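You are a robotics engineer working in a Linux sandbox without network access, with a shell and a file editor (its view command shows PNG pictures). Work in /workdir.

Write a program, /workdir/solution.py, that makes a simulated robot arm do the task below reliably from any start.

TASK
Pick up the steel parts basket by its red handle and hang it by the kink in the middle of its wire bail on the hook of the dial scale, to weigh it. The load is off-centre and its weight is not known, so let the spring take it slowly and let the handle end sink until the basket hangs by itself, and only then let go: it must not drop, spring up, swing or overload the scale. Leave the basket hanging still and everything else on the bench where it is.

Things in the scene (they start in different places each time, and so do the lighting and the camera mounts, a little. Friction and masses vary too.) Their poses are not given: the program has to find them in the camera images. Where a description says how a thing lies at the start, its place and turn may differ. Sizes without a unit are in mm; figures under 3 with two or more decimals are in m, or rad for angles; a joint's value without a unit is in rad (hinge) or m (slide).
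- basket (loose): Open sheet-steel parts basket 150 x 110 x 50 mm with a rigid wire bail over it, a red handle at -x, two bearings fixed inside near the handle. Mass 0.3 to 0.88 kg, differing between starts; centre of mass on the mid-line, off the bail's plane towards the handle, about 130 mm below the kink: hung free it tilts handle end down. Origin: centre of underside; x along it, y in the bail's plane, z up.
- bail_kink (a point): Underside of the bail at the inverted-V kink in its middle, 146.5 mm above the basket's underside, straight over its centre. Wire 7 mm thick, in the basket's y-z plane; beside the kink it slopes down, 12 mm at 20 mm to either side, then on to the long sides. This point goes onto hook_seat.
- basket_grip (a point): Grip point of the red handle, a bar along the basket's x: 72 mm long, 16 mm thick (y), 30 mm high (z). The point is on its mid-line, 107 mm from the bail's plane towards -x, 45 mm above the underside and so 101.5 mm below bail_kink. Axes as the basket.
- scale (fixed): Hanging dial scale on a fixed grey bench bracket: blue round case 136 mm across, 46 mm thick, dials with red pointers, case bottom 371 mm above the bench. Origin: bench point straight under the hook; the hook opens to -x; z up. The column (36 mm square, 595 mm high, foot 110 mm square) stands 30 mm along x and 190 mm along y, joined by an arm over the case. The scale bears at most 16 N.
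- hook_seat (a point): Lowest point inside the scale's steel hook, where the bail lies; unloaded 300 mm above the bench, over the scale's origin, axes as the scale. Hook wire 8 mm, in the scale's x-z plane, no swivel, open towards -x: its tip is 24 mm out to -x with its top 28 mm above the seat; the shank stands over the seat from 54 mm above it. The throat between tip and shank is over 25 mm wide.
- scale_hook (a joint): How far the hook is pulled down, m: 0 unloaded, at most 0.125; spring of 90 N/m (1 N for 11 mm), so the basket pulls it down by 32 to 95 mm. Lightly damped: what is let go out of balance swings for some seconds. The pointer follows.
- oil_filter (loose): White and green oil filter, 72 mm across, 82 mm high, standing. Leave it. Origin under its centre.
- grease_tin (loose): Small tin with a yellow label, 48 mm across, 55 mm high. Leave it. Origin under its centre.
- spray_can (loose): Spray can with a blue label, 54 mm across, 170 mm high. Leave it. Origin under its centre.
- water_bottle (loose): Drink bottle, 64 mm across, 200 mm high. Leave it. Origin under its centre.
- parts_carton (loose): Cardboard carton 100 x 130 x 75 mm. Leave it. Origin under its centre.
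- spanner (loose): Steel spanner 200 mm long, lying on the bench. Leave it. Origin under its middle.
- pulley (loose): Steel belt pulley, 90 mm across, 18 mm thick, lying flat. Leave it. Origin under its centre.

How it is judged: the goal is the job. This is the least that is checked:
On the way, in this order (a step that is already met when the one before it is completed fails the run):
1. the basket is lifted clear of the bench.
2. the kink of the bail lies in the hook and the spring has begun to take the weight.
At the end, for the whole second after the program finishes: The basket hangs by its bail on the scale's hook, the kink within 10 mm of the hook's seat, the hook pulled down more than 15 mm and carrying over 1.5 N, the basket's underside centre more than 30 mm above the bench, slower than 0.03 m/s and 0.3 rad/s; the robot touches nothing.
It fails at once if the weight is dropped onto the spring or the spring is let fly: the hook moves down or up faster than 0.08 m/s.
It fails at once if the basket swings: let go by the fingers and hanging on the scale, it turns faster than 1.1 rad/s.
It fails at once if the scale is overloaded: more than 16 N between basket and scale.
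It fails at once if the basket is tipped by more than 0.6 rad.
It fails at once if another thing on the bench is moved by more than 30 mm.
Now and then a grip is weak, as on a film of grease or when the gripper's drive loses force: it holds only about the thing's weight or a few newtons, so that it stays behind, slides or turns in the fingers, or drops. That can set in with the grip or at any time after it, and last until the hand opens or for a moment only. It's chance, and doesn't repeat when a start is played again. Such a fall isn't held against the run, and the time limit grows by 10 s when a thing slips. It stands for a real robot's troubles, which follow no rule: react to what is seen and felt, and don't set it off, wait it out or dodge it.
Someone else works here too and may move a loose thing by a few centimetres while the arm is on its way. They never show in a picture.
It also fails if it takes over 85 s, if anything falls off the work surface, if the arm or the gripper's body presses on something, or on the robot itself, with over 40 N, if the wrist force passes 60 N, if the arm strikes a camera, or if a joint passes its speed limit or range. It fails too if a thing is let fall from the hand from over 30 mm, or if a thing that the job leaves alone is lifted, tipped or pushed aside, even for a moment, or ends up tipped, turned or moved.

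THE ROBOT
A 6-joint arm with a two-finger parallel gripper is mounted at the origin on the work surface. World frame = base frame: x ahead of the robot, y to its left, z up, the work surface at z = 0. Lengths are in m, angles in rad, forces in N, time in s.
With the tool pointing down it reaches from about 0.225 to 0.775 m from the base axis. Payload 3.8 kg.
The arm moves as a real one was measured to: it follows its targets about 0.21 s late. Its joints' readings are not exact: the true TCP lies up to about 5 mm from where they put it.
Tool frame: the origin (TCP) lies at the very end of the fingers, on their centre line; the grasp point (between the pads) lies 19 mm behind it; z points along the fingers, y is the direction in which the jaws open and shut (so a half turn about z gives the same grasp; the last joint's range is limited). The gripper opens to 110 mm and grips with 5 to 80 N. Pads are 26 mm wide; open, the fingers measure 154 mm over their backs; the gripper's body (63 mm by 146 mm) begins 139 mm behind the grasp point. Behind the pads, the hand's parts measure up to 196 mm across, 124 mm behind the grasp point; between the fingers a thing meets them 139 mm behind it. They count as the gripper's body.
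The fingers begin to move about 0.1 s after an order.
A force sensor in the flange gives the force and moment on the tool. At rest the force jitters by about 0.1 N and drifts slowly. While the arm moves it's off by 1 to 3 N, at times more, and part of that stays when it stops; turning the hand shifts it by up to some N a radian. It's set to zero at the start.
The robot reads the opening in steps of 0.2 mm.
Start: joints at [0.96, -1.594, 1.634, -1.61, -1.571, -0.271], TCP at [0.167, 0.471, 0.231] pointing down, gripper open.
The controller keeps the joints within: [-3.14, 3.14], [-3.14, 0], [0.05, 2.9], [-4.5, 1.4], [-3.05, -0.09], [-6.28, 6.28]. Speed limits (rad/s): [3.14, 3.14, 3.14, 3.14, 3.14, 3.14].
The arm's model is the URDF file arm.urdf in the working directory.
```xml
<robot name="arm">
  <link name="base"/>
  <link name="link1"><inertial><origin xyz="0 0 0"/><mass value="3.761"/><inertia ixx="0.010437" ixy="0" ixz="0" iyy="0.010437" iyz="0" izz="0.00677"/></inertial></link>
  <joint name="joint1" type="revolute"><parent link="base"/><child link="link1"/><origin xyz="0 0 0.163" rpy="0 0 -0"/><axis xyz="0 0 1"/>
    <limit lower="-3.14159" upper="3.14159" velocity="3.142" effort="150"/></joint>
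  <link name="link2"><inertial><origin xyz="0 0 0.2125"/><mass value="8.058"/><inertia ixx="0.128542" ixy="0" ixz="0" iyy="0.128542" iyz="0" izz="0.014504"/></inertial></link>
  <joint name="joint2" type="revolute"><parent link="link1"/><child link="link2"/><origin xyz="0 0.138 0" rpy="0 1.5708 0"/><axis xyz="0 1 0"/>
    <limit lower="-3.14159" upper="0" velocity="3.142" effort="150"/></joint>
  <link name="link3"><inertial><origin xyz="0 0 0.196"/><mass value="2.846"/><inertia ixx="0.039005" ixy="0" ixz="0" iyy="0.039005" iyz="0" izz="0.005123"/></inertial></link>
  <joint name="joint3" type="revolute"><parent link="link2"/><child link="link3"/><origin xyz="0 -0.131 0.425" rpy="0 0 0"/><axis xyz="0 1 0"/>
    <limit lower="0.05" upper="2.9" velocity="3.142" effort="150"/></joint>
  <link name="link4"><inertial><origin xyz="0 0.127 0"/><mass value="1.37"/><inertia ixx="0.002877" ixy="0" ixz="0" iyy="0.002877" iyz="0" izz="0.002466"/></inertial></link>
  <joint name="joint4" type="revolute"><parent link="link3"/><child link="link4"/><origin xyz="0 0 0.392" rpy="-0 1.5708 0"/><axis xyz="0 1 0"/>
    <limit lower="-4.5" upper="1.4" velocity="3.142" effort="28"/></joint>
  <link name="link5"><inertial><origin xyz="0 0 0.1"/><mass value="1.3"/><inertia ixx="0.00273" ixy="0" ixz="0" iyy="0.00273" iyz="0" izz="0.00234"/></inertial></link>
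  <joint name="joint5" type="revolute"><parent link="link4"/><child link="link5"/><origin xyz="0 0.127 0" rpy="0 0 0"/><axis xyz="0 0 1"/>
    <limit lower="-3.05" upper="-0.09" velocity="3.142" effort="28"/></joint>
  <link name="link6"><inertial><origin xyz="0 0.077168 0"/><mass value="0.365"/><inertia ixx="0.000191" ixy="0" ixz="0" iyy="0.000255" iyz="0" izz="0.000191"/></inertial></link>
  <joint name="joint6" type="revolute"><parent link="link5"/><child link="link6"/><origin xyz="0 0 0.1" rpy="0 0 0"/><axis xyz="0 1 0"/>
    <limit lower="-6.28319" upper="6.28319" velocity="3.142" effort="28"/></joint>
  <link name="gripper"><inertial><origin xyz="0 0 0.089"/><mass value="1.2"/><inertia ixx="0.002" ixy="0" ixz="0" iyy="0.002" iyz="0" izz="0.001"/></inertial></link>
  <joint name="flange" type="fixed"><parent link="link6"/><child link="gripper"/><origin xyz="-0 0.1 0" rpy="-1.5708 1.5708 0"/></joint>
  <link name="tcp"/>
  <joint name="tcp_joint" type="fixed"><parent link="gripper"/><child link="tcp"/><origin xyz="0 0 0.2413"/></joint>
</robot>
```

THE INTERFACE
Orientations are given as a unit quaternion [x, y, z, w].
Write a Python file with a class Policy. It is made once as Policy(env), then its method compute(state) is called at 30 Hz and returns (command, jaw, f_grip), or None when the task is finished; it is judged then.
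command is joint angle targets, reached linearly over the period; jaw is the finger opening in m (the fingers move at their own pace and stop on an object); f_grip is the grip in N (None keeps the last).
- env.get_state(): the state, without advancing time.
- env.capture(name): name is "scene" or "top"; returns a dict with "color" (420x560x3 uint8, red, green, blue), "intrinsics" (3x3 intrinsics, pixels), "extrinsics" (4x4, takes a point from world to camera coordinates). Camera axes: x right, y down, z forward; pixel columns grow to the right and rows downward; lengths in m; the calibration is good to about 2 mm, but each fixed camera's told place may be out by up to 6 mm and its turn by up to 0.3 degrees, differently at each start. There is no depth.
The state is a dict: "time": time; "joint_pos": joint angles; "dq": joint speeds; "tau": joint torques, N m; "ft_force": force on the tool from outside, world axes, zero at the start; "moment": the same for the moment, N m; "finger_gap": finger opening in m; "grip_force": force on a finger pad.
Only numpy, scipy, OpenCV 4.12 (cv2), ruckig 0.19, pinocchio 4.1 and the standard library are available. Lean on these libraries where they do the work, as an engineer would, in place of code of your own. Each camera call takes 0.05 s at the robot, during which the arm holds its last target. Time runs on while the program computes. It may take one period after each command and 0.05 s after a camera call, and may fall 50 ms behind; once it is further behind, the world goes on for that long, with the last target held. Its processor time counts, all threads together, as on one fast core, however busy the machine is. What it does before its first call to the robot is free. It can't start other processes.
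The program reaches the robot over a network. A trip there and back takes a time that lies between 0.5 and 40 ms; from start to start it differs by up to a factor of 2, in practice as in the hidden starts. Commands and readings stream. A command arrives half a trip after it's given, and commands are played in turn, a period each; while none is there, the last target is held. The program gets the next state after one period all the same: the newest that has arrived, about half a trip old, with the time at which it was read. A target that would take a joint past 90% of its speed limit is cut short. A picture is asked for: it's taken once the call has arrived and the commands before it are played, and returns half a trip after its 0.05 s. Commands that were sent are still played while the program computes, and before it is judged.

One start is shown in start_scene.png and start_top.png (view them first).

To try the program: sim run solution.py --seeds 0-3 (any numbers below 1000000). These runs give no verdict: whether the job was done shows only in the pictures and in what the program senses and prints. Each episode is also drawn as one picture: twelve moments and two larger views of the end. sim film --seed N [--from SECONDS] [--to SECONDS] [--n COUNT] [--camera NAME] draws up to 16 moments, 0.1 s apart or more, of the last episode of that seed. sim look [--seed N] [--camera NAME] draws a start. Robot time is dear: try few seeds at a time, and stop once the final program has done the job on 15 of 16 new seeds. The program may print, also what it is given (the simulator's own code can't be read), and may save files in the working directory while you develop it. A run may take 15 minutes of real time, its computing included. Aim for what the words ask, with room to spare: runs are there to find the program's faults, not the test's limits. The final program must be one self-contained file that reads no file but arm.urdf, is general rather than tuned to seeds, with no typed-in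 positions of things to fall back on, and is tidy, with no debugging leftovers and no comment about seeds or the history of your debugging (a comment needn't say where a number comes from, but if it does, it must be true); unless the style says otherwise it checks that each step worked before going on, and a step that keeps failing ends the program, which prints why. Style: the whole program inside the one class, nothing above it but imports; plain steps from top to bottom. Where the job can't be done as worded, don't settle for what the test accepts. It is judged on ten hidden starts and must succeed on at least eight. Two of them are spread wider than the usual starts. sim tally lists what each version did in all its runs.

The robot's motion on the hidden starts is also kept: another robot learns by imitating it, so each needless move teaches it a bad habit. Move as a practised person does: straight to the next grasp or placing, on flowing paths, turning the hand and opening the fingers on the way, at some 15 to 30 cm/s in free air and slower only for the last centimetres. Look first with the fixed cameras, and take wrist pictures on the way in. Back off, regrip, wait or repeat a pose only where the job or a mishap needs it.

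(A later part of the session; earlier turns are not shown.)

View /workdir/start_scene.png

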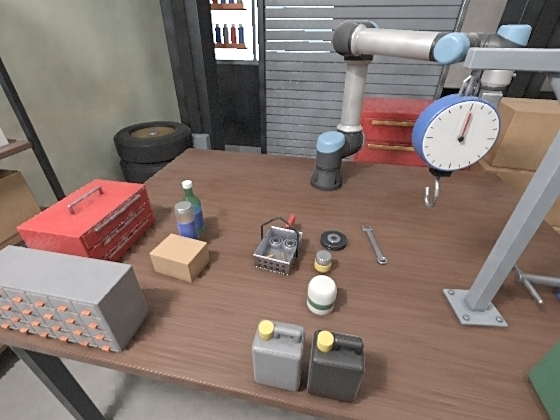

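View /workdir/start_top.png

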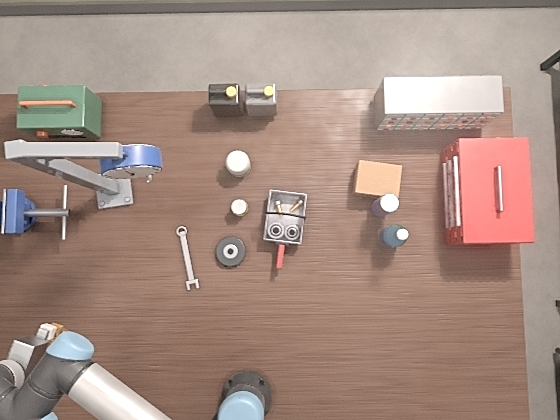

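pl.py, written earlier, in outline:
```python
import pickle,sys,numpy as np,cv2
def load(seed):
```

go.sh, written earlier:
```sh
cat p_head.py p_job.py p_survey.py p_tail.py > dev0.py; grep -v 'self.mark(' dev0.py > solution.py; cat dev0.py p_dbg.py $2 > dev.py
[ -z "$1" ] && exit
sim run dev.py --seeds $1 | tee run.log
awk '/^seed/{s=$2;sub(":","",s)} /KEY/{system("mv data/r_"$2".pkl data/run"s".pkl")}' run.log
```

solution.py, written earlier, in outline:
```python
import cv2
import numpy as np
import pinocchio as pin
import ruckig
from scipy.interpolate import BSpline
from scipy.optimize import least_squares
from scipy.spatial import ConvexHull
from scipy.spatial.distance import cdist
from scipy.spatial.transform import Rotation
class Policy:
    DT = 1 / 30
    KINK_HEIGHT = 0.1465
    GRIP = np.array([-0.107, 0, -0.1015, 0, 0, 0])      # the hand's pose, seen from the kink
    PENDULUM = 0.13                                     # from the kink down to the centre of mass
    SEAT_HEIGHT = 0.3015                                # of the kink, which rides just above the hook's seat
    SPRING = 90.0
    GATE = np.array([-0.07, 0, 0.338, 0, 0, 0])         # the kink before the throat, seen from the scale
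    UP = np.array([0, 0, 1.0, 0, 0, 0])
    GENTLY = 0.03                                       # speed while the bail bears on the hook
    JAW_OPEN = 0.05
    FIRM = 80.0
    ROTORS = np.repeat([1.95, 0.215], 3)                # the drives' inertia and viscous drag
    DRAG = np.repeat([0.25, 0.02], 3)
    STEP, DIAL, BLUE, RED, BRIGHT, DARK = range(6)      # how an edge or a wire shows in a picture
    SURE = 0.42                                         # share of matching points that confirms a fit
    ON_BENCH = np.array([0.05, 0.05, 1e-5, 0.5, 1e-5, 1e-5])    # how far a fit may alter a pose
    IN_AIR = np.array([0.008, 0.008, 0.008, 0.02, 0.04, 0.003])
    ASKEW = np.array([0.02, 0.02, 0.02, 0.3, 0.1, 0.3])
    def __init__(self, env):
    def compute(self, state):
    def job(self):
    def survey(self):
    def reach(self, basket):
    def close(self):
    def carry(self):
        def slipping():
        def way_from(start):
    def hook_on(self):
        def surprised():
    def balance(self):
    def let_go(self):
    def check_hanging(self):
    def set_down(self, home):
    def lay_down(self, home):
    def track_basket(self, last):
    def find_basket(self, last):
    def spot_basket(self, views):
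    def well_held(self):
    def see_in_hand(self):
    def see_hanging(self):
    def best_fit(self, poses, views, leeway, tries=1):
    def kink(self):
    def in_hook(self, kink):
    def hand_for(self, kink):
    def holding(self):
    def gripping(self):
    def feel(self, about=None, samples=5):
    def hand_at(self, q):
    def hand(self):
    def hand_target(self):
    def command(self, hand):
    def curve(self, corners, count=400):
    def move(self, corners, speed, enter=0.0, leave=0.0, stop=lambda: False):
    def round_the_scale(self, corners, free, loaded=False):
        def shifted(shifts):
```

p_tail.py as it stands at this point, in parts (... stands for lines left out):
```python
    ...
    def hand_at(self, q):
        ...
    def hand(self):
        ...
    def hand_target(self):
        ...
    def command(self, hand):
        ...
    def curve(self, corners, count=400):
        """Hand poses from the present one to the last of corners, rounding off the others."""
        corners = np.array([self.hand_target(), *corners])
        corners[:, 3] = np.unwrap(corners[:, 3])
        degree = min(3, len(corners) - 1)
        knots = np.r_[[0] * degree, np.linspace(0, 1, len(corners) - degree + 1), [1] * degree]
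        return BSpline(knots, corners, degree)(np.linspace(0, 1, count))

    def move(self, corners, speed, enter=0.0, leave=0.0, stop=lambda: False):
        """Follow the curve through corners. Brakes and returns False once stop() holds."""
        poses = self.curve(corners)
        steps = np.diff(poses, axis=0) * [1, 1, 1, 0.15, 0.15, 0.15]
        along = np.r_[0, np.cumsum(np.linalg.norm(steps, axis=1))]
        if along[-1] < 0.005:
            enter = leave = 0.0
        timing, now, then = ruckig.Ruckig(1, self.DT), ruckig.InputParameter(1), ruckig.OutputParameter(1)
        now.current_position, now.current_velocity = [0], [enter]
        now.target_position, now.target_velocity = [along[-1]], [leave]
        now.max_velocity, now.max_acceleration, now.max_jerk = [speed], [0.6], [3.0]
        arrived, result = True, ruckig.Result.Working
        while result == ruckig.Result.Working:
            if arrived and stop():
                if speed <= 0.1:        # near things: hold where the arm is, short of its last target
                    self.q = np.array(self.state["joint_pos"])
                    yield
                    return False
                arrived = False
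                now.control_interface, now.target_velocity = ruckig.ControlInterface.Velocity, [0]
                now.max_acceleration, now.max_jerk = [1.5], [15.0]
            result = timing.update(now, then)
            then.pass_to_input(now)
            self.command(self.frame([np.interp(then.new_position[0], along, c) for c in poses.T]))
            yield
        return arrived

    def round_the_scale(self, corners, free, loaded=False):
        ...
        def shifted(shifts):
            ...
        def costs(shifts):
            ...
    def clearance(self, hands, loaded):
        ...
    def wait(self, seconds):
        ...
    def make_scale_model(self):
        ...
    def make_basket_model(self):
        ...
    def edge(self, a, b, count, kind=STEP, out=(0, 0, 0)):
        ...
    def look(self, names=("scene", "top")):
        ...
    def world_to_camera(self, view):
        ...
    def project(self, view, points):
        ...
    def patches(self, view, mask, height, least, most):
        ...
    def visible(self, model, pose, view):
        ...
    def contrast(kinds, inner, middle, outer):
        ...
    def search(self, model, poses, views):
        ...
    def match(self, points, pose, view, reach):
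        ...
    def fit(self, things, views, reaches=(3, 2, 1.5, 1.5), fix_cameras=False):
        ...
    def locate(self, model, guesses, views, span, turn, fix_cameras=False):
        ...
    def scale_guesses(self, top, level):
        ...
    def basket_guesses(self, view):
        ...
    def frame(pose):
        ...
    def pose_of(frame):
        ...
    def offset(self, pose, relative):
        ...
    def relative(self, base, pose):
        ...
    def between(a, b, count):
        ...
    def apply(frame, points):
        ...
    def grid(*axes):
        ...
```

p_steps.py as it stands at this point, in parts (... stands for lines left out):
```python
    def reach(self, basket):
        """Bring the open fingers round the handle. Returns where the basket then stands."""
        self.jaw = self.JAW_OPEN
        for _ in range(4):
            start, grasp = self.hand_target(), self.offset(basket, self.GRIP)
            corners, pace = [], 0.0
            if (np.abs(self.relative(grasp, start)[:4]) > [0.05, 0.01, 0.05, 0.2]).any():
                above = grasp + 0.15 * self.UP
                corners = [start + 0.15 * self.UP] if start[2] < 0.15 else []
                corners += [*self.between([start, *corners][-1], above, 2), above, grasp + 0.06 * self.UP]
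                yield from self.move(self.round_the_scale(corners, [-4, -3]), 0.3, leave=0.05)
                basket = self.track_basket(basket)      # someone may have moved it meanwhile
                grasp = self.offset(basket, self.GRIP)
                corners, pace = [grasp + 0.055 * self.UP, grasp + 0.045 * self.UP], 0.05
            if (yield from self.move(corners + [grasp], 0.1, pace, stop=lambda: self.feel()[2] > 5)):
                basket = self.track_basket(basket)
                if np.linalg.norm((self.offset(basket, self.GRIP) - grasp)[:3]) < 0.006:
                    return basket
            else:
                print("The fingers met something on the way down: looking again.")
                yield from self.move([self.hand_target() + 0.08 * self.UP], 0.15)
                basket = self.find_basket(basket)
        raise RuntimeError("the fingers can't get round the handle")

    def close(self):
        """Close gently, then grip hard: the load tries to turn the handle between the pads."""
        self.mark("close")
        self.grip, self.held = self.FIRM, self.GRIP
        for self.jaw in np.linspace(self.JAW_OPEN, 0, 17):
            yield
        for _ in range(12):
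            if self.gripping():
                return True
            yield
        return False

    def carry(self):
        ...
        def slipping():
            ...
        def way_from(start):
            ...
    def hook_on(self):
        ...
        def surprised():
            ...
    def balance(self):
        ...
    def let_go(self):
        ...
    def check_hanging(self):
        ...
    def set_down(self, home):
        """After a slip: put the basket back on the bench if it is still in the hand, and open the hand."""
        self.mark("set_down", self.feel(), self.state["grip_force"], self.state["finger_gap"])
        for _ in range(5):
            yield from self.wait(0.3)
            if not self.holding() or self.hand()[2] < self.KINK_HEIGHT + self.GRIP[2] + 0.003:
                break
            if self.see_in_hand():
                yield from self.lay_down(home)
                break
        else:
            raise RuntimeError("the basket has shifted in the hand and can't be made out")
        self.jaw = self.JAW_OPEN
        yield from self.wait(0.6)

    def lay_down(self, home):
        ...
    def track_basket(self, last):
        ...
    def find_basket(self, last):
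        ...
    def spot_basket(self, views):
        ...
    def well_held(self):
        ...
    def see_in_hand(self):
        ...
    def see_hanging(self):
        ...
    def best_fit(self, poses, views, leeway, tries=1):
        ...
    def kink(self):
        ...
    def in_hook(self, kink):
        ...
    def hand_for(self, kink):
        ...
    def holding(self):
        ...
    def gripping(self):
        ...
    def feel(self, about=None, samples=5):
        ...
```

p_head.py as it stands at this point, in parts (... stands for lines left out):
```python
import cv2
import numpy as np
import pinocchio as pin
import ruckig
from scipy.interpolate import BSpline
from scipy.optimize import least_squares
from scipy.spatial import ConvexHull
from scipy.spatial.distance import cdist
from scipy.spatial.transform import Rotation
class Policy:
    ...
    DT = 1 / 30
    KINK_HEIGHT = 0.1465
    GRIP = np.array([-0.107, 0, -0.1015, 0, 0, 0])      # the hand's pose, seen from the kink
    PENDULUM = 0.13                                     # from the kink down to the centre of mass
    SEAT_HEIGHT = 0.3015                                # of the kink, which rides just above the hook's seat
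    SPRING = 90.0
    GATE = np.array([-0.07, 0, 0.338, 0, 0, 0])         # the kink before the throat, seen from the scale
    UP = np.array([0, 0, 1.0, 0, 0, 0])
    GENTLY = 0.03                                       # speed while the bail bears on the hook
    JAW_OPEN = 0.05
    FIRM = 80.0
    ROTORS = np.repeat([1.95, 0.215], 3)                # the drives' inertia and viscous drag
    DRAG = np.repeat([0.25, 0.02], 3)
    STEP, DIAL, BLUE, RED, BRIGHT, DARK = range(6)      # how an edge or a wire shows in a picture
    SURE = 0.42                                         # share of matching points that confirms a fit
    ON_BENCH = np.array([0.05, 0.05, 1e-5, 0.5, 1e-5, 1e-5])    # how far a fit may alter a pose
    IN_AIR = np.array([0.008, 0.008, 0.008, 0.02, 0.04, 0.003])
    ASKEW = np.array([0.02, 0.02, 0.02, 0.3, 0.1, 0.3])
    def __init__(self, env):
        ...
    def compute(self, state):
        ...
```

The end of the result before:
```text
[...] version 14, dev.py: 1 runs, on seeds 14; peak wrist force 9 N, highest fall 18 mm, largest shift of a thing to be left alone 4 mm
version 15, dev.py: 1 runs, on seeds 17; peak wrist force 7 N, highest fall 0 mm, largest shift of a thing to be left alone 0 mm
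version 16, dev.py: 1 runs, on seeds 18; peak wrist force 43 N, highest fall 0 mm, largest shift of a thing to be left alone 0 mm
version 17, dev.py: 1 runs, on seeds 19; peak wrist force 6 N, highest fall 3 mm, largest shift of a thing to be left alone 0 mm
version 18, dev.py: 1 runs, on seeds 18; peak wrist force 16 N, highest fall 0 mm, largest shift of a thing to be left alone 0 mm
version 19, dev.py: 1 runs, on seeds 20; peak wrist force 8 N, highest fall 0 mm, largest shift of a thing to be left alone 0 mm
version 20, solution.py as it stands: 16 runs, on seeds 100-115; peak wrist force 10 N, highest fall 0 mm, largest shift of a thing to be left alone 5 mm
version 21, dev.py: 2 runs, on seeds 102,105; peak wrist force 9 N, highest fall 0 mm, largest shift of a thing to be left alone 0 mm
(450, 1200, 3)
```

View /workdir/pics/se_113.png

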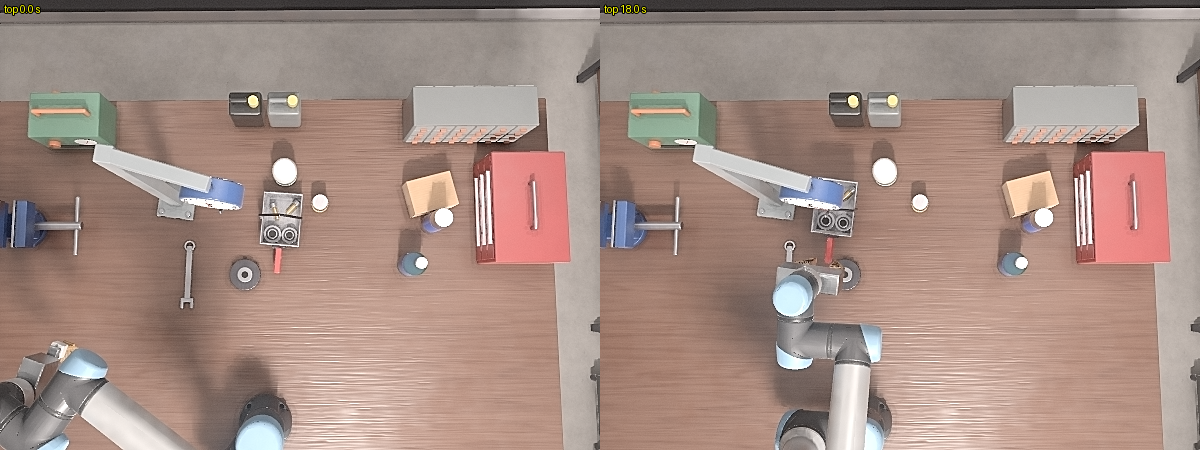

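```bash
cd /workdir; python3 - <<'E'
import cv2,numpy as np
I=[]
for s in range(100,116):
    f=cv2.GaussianBlur(cv2.imread(f'pics/se_{s}.png').astype(np.float32),(0,0),.7);a,b=f[:,:600],f[:,600:]
    d=(128+1.5*(b-a)+.25*(a-a.mean())).clip(0,255).astype(np.uint8)[120:330,140:490];d=cv2.resize(d,None,fx=1.35,fy=1.35);cv2.putText(d,str(s),(400,20),0,.7,(0,255,255),2);I.append(d)
cv2.imwrite('pics/ends.png',np.vstack([np.hstack(I[k:k+4]) for k in range(0,16,4)]))
E
```

View /workdir/pics/ends.png

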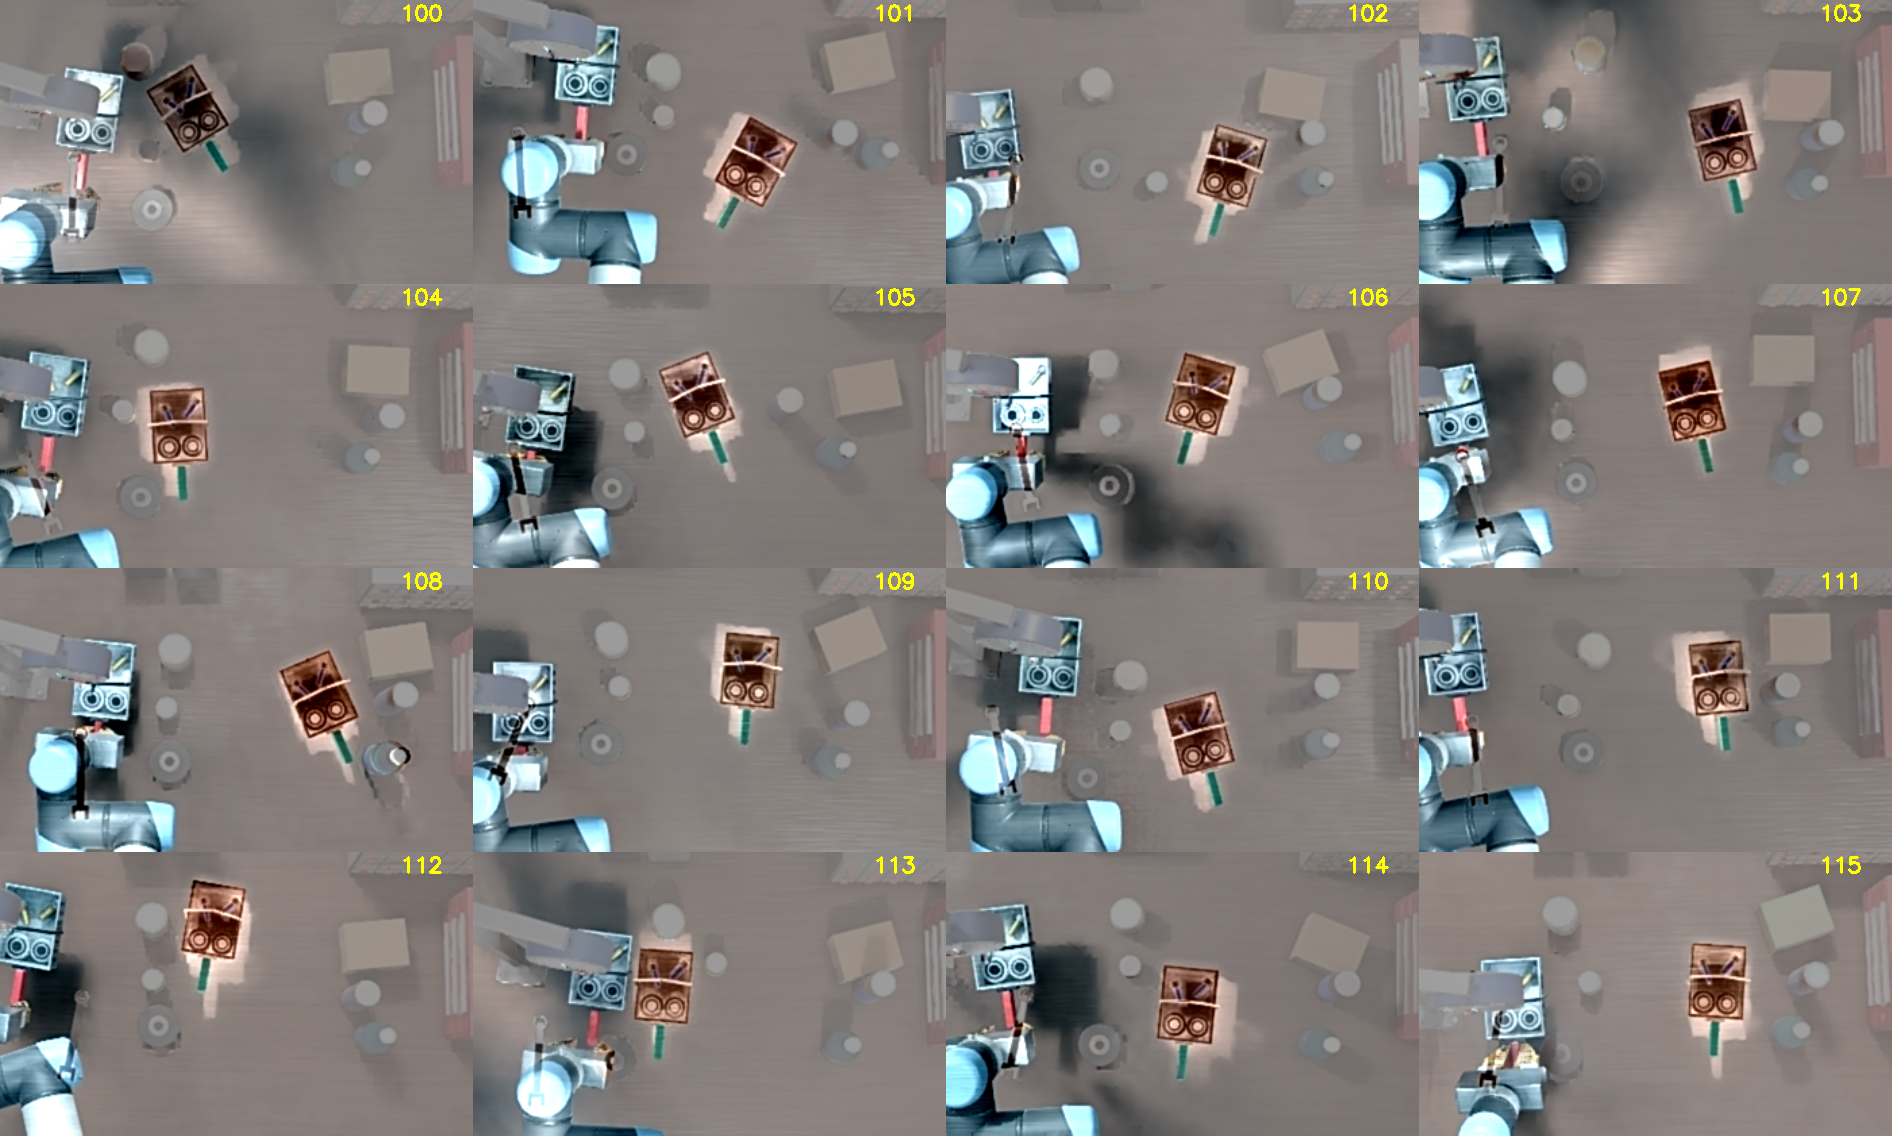

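```bash
cd /workdir; a=$(sim film --seed 108 --from 4.0 --to 6.4 --n 4 | awk '{print $2}'); b=$(sim film --seed 108 --from 4.9 --to 5.5 --n 4 | awk '{print $2}'); python3 - <<E
import cv2,numpy as np
R=[]
for p in("$a","$b"):
    f=cv2.imread(p);print(f.shape)
    R.append(np.hstack([cv2.resize(f[y+130:y+310,x+160:x+300],None,fx=3.2,fy=3.2,interpolation=2) for y in(0,450) for x in(0,600)]))
cv2.imwrite('pics/a.png',np.vstack(R))
E
```

View /workdir/pics/a.png

```text
(900, 1200, 3)
(900, 1200, 3)
```

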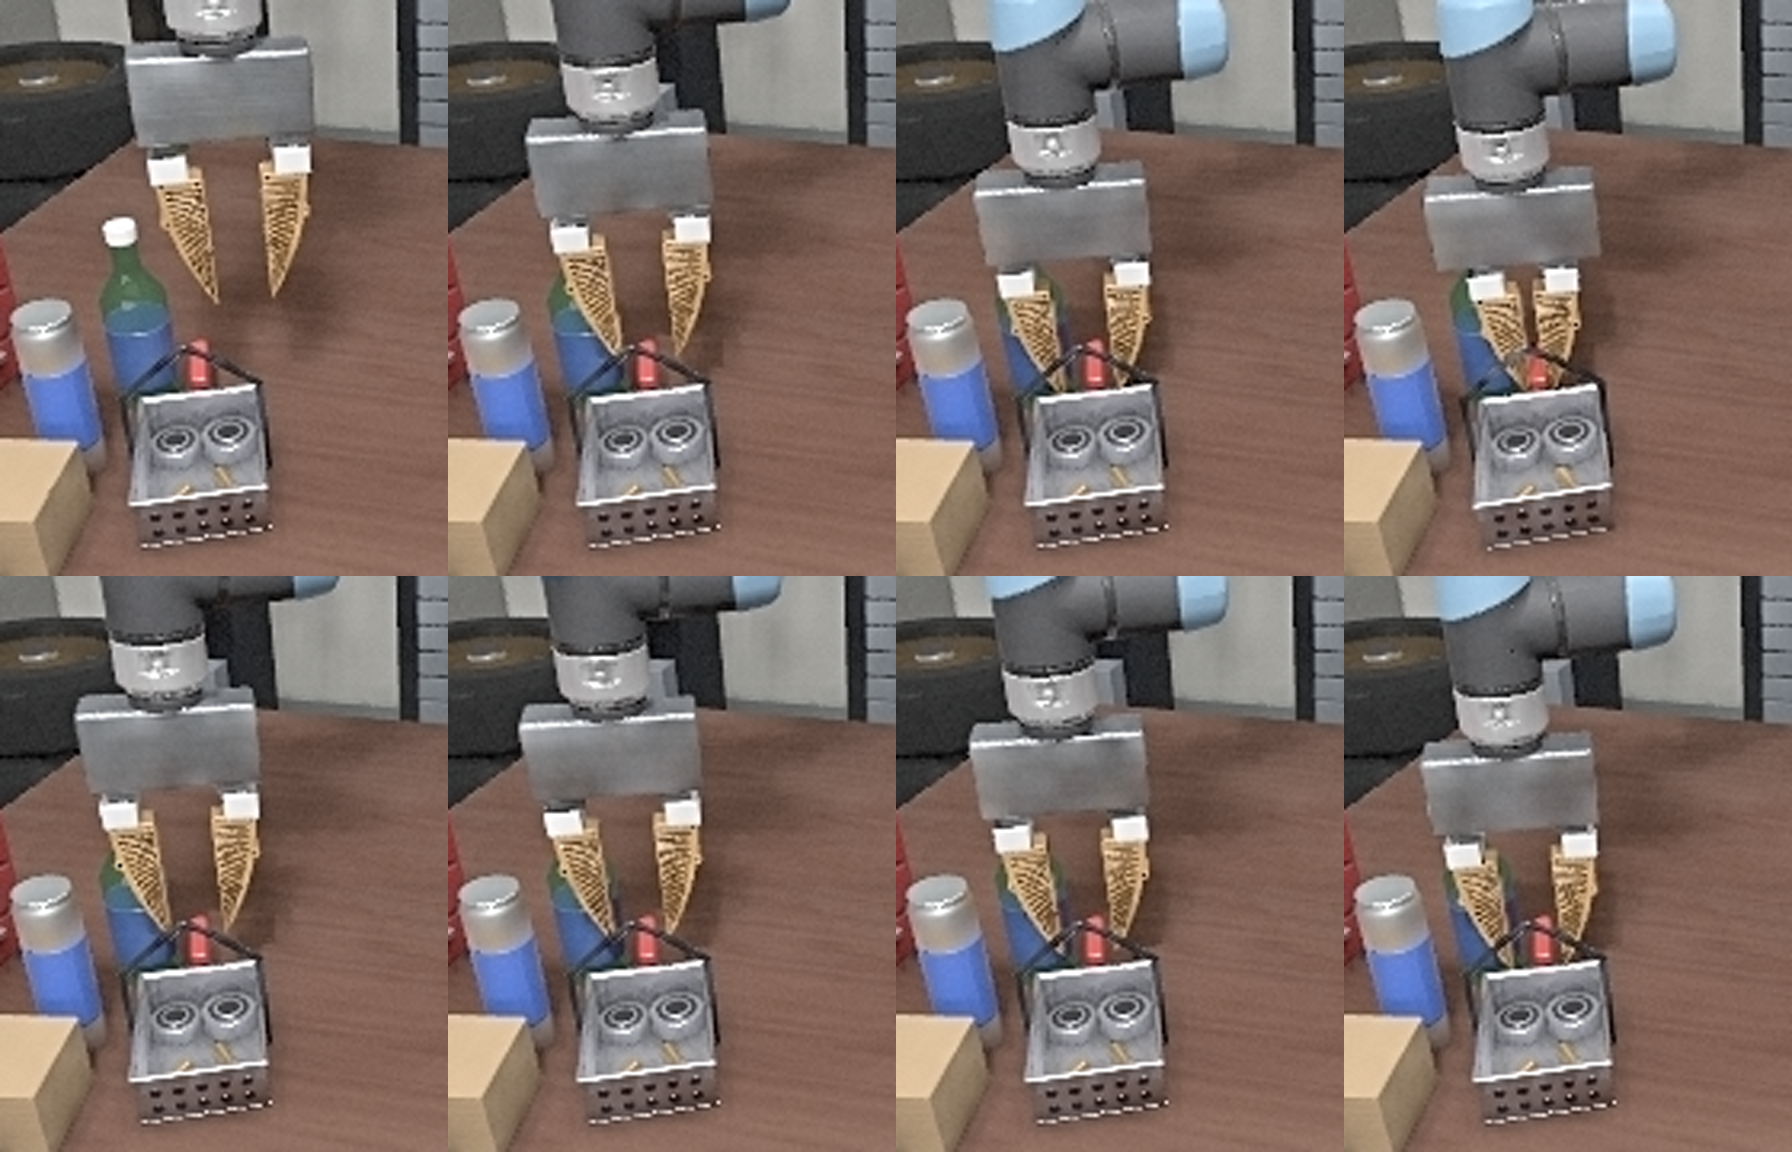

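```bash
cd /workdir; L=""; for r in "5.6 6.2" "6.4 7.0" "7.2 8.1"; do set -- $r; L="$L $(sim film --seed 108 --from $1 --to $2 --n 4 | awk '{print $2}')"; done; python3 - $L <<E
import cv2,numpy as np,sys
R=[]
for p in sys.argv[1:]:
    f=cv2.imread(p)
    R.append(np.hstack([cv2.resize(f[y+160:y+290,x+160:x+280],None,fx=3.6,fy=3.6,interpolation=2) for y in(0,450) for x in(0,600)]))
cv2.imwrite('pics/a.png',np.vstack(R))
E
bash go.sh 108 | grep -v -e ' share 0' -e KEY; python3 pl.py 108 3.5 9; sim tally | tail -1
```

View /workdir/pics/a.png

View /workdir/pics/pl.png

```text
seed 108: ran (22.04 s, 0.39 s of it while the program computed)
  peaks (forces smoothed over 0.04 s; joint_speed as a share of its limit): {'wrist_N': 9.52, 'joint_speed': 0.29}; upsets: ['basket was moved 27 mm at 3.6 s']
  printed:
    4.33 relook [-0.0052 -0.0004  0.0179] 0.13
    4.33 found [-0.015  -0.0221 -0.0001] 0.63
    5.50 relook [-0.0001 -0.0003  0.0004] 0.66
    5.50 close
    6.12 lift
    9.89 gate
    10.43 inhand [-0.0059  0.0024 -0.001   0.0023 -0.016  -0.0002] 0.65
    10.43 weighed 8.17 -0.189
    16.98 bal [-0.7978 -0.1892  0.0335 -0.0122  0.0274  0.005 ] 0.0004 0.026 [-0.     -0.      0.2107 -0.     -0.189  -0.    ]
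    16.98 release
    18.88 away
    19.98 hang [-0.0007 -0.0011  0.211  -0.0055 -0.1823 -0.0003]
    20.19 hang [-0.0007 -0.0012  0.211  -0.0045 -0.1837 -0.0005]
    20.41 hang [-0.0007 -0.0012  0.2111 -0.0049 -0.1835 -0.0005]
    20.62 hang [-0.0007 -0.0012  0.211  -0.0051 -0.1838 -0.0004]
    20.62 empty [-0.1381 -0.0858  0.0248  0.0101 -0.0052  0.0053]
    The basket hangs on the scale; it weighs 0.83 kg.
seed 108 drawn, picture: /workdir/pics/film_58_108.png
1 run
version 21, dev.py: 3 runs, on seeds 102,105,108; peak wrist force 10 N, highest fall 0 mm, largest shift of a thing to be left alone 5 mm
```

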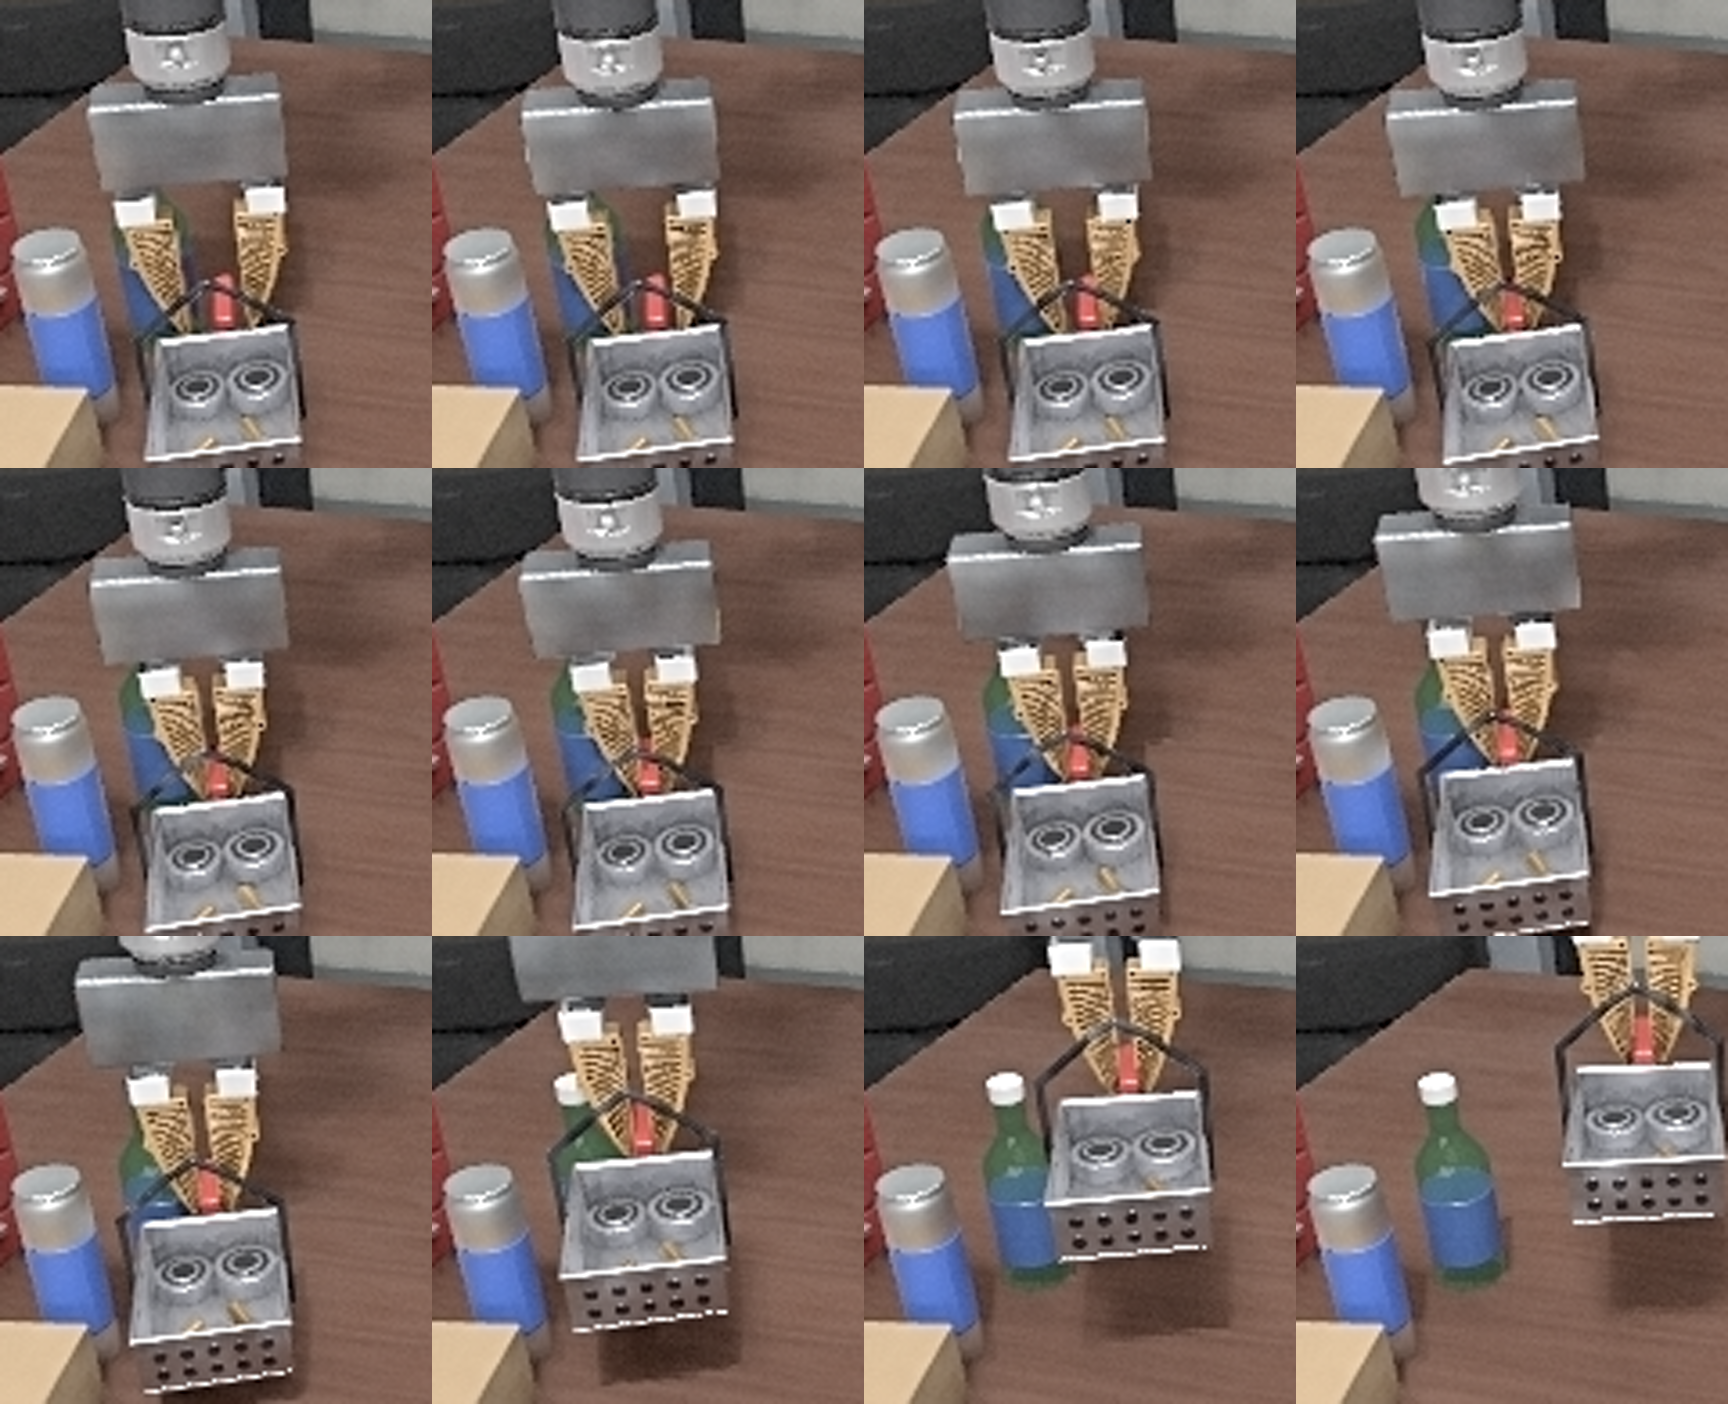

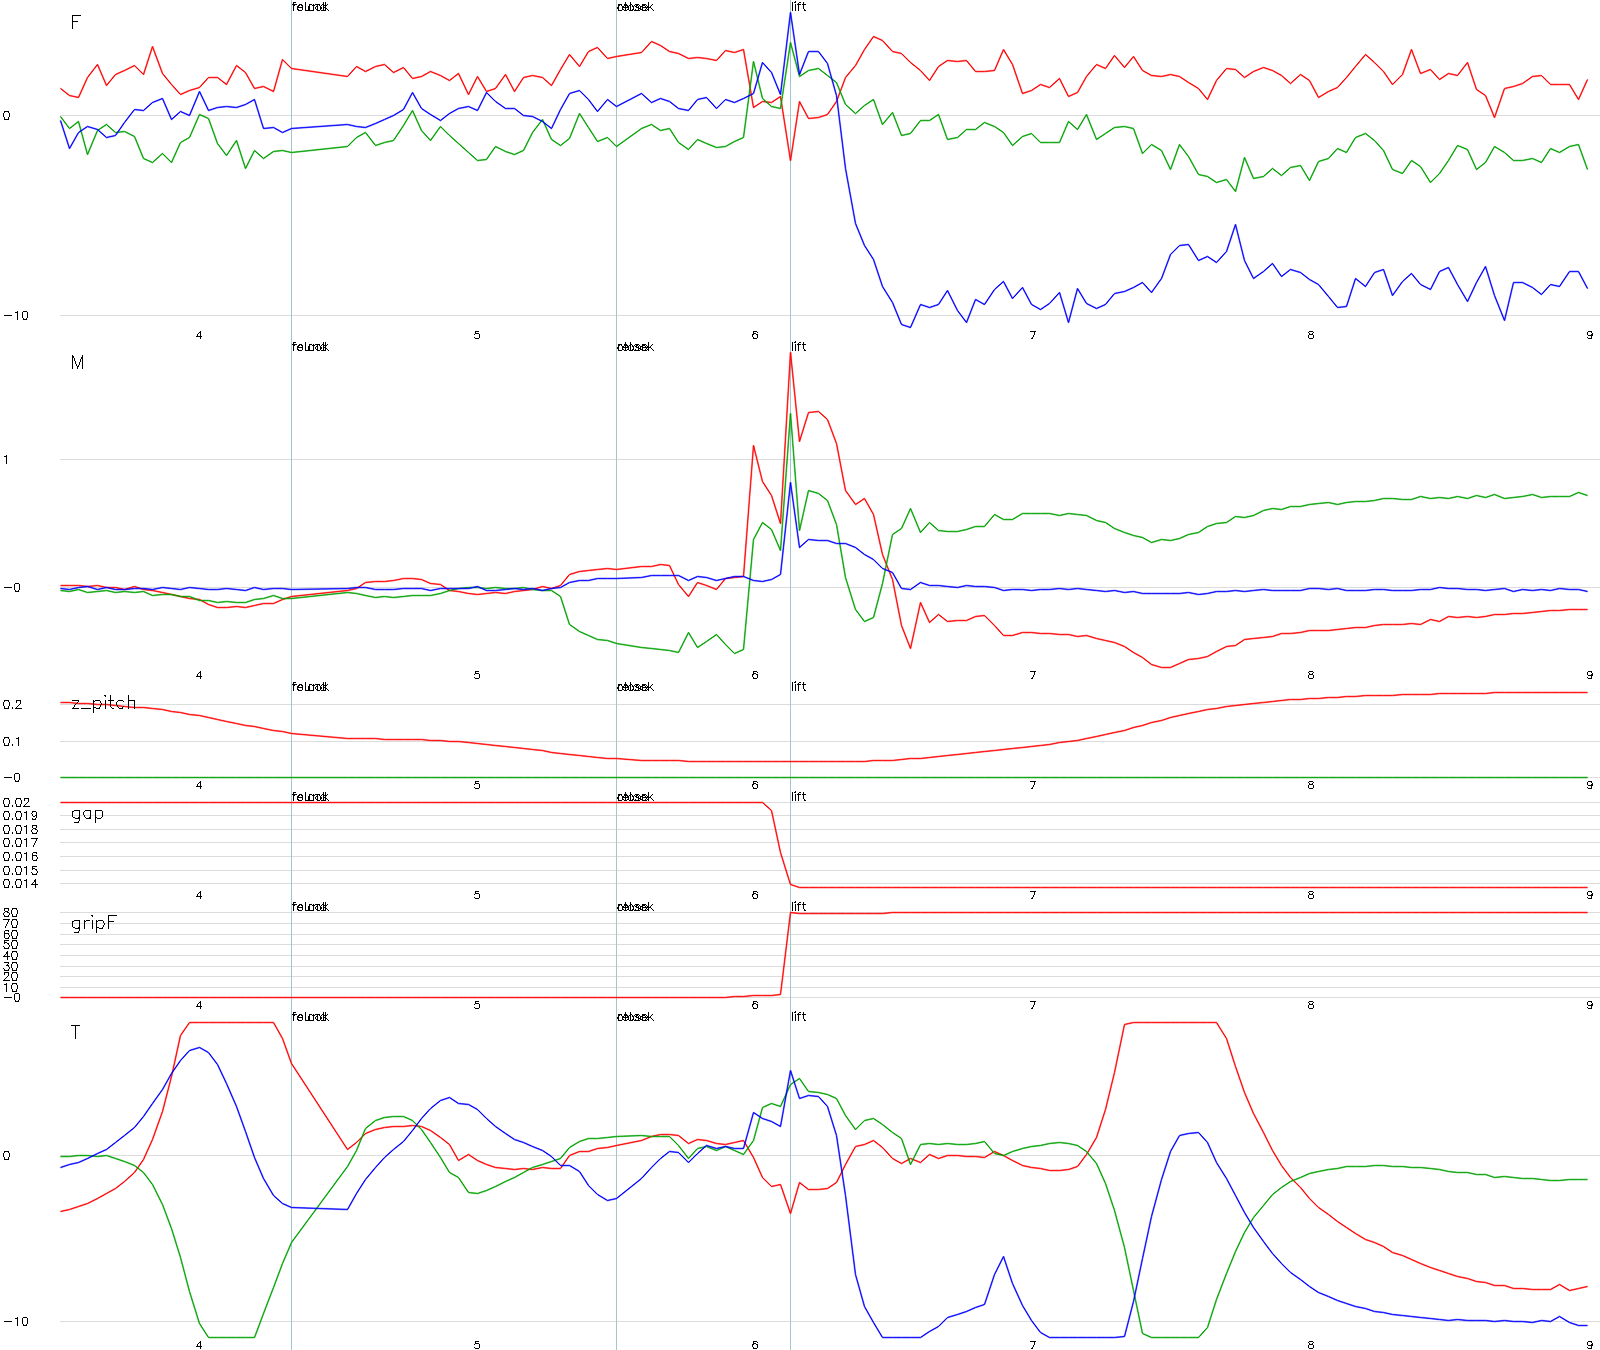

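```bash
cd /workdir; python3 - <<'E'
def rep(a,b):
    global s
    assert a in s,a
    s=s.replace(a,b)
s=open('p_tail.py').read()
rep('''stop=lambda: False):
        """Follow the curve through corners. Brakes and returns False once stop() holds."""
        poses = self.curve(corners)
''','''stop=lambda: False, jaw=None):
        """Follow the curve through corners, the fingers going to jaw over its last centimetres.

        Brakes and returns False once stop() holds.
        """
        poses, jaws = self.curve(corners), [self.jaw, self.jaw if jaw is None else jaw]
''')
rep('''poses.T]))
''','''poses.T]))
            self.jaw = float(np.interp(then.new_position[0] - along[-1], [-0.025, -0.008], jaws))
''')
open('p_tail.py','w').write(s)
s=open('p_steps.py').read()
rep('''        self.jaw = self.JAW_OPEN
        for _ in range(4):
            start, grasp''','''        for attempt in range(4):
            self.jaw = self.JAW_OPEN + 0.008 * attempt
            start, grasp''')
rep("0.1, pace, stop=lambda: self.feel()[2] > 5)):","0.1, pace, stop=lambda: self.feel()[2] > 5, jaw=0.026)):")
rep("np.linspace(self.JAW_OPEN, 0, 17)","np.linspace(self.jaw, 0, 12)")
rep('''"""Bring the open fingers round the handle. Returns where the basket then stands."""''','''"""Bring the fingers round the handle, narrowly, to spare its neighbours. Returns the basket's pose."""''')
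rep("- grasp)[:3]) < 0.006:","- grasp)[:3]) < 0.008:")
open('p_steps.py','w').write(s)
s=open('p_head.py').read()
rep("JAW_OPEN = 0.05","JAW_OPEN = 0.044")
open('p_head.py','w').write(s)
E
for s in 108 100; do bash go.sh $s | grep -v -e KEY -e ' hang '; sim tally | tail -1; done; python3 pl.py 108 4.5 7
python3 - <<'E'
from pl import *
from solution import Policy
class Env:
    def __init__(s,v):s.v=v
    def get_state(s):return dict(joint_pos=np.zeros(6),finger_gap=0)
    def capture(s,n):return [v for v in s.v if v['name']==n][0]
vs=load(100)[2][0][1];print([v['color'].mean() for v in vs])
for g in(.6,1,1.5,2.2):
    p=Policy(Env([dict(v,color=v['color']*float(g)) for v in vs]));a,b=p.survey();V=p.look()
    print(g,[round(p.fit([(m,x,p.ON_BENCH)],[v])[0][1],2) for m,x in((p.scale_model,a),(p.basket_model,b),(p.basket_model,b+[.016,0,0,0,0,0]),(p.basket_model,b+[0,.016,0,0,0,0])) for v in V])
E
```

View /workdir/pics/pl.png

```text
seed 108: ran (21.69 s, 0.31 s of it while the program computed)
  peaks (forces smoothed over 0.04 s; joint_speed as a share of its limit): {'wrist_N': 9.52, 'joint_speed': 0.29}; upsets: ['basket was moved 27 mm at 3.5 s']
  printed:
    4.17 relook [-0.0051 -0.0004  0.0188] 0.12
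    4.17 found [-0.015  -0.0221 -0.0005] 0.63
    5.42 relook [-0.0002 -0.0002  0.0033] 0.7
    5.42 close
    5.88 lift
    9.64 gate
    10.18 inhand [-0.0055  0.0022 -0.001   0.0015 -0.0184 -0.0005] 0.65
    10.18 weighed 8.18 -0.191
    16.73 bal [-0.9103 -0.0137  0.0397 -0.0064  0.0236  0.0087] 0.0004 0.022 [-0.      0.      0.2105  0.     -0.1909 -0.    ]
    16.73 release
    18.52 away
    19.62 share 0.78
    19.84 share 0.76
    20.06 share 0.77
    20.27 share 0.77
    20.27 empty [-0.1323 -0.1038  0.0013  0.0231 -0.0076  0.0217]
    The basket hangs on the scale; it weighs 0.83 kg.
seed 108 drawn, picture: /workdir/pics/film_59_108.png
1 run
The program as it stands hasn't run.
seed 100: ran (18.57 s, 0.35 s of it while the program computed)
  peaks (forces smoothed over 0.04 s; joint_speed as a share of its limit): {'wrist_N': 4.76, 'joint_speed': 0.38}
  printed:
    3.63 relook [-0.     -0.0001  0.003 ] 0.83
    4.56 relook [-0.      0.0001 -0.003 ] 0.8
    4.56 close
    5.02 lift
    7.88 gate
    8.42 inhand [-0.0049  0.0028 -0.0006 -0.015  -0.0035 -0.0007] 0.76
    8.42 weighed 3.32 -0.203
    13.40 bal [-0.4143  0.1283  0.0448  0.0102  0.0056  0.0114] 0.0005 0.013 [-0.      0.      0.2646  0.     -0.2033  0.    ]
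    13.40 release
    15.40 away
    16.50 share 0.86
    16.72 share 0.86
    16.93 share 0.88
    17.15 share 0.9
    17.15 empty [-0.0932 -0.0512  0.0026  0.0103 -0.0011  0.0031]
    The basket hangs on the scale; it weighs 0.34 kg.
seed 100 drawn, picture: /workdir/pics/film_60_100.png
1 run
The program as it stands hasn't run.
[np.float64(74.15234410430838), np.float64(130.21687641723355)]
0.6 [np.float64(0.65), np.float64(0.82), np.float64(0.79), np.float64(0.94), np.float64(0.79), np.float64(0.46), np.float64(0.21), np.float64(0.06)]
1 [np.float64(0.75), np.float64(0.84), np.float64(0.85), np.float64(0.95), np.float64(0.86), np.float64(0.5), np.float64(0.14), np.float64(0.12)]
1.5 [np.float64(0.8), np.float64(0.85), np.float64(0.87), np.float64(0.95), np.float64(0.88), np.float64(0.53), np.float64(0.14), np.float64(0.09)]
2.2 [np.float64(0.85), np.float64(0.85), np.float64(0.88), np.float64(0.95), np.float64(0.84), np.float64(0.6), np.float64(0.17), np.float64(0.1)]
```

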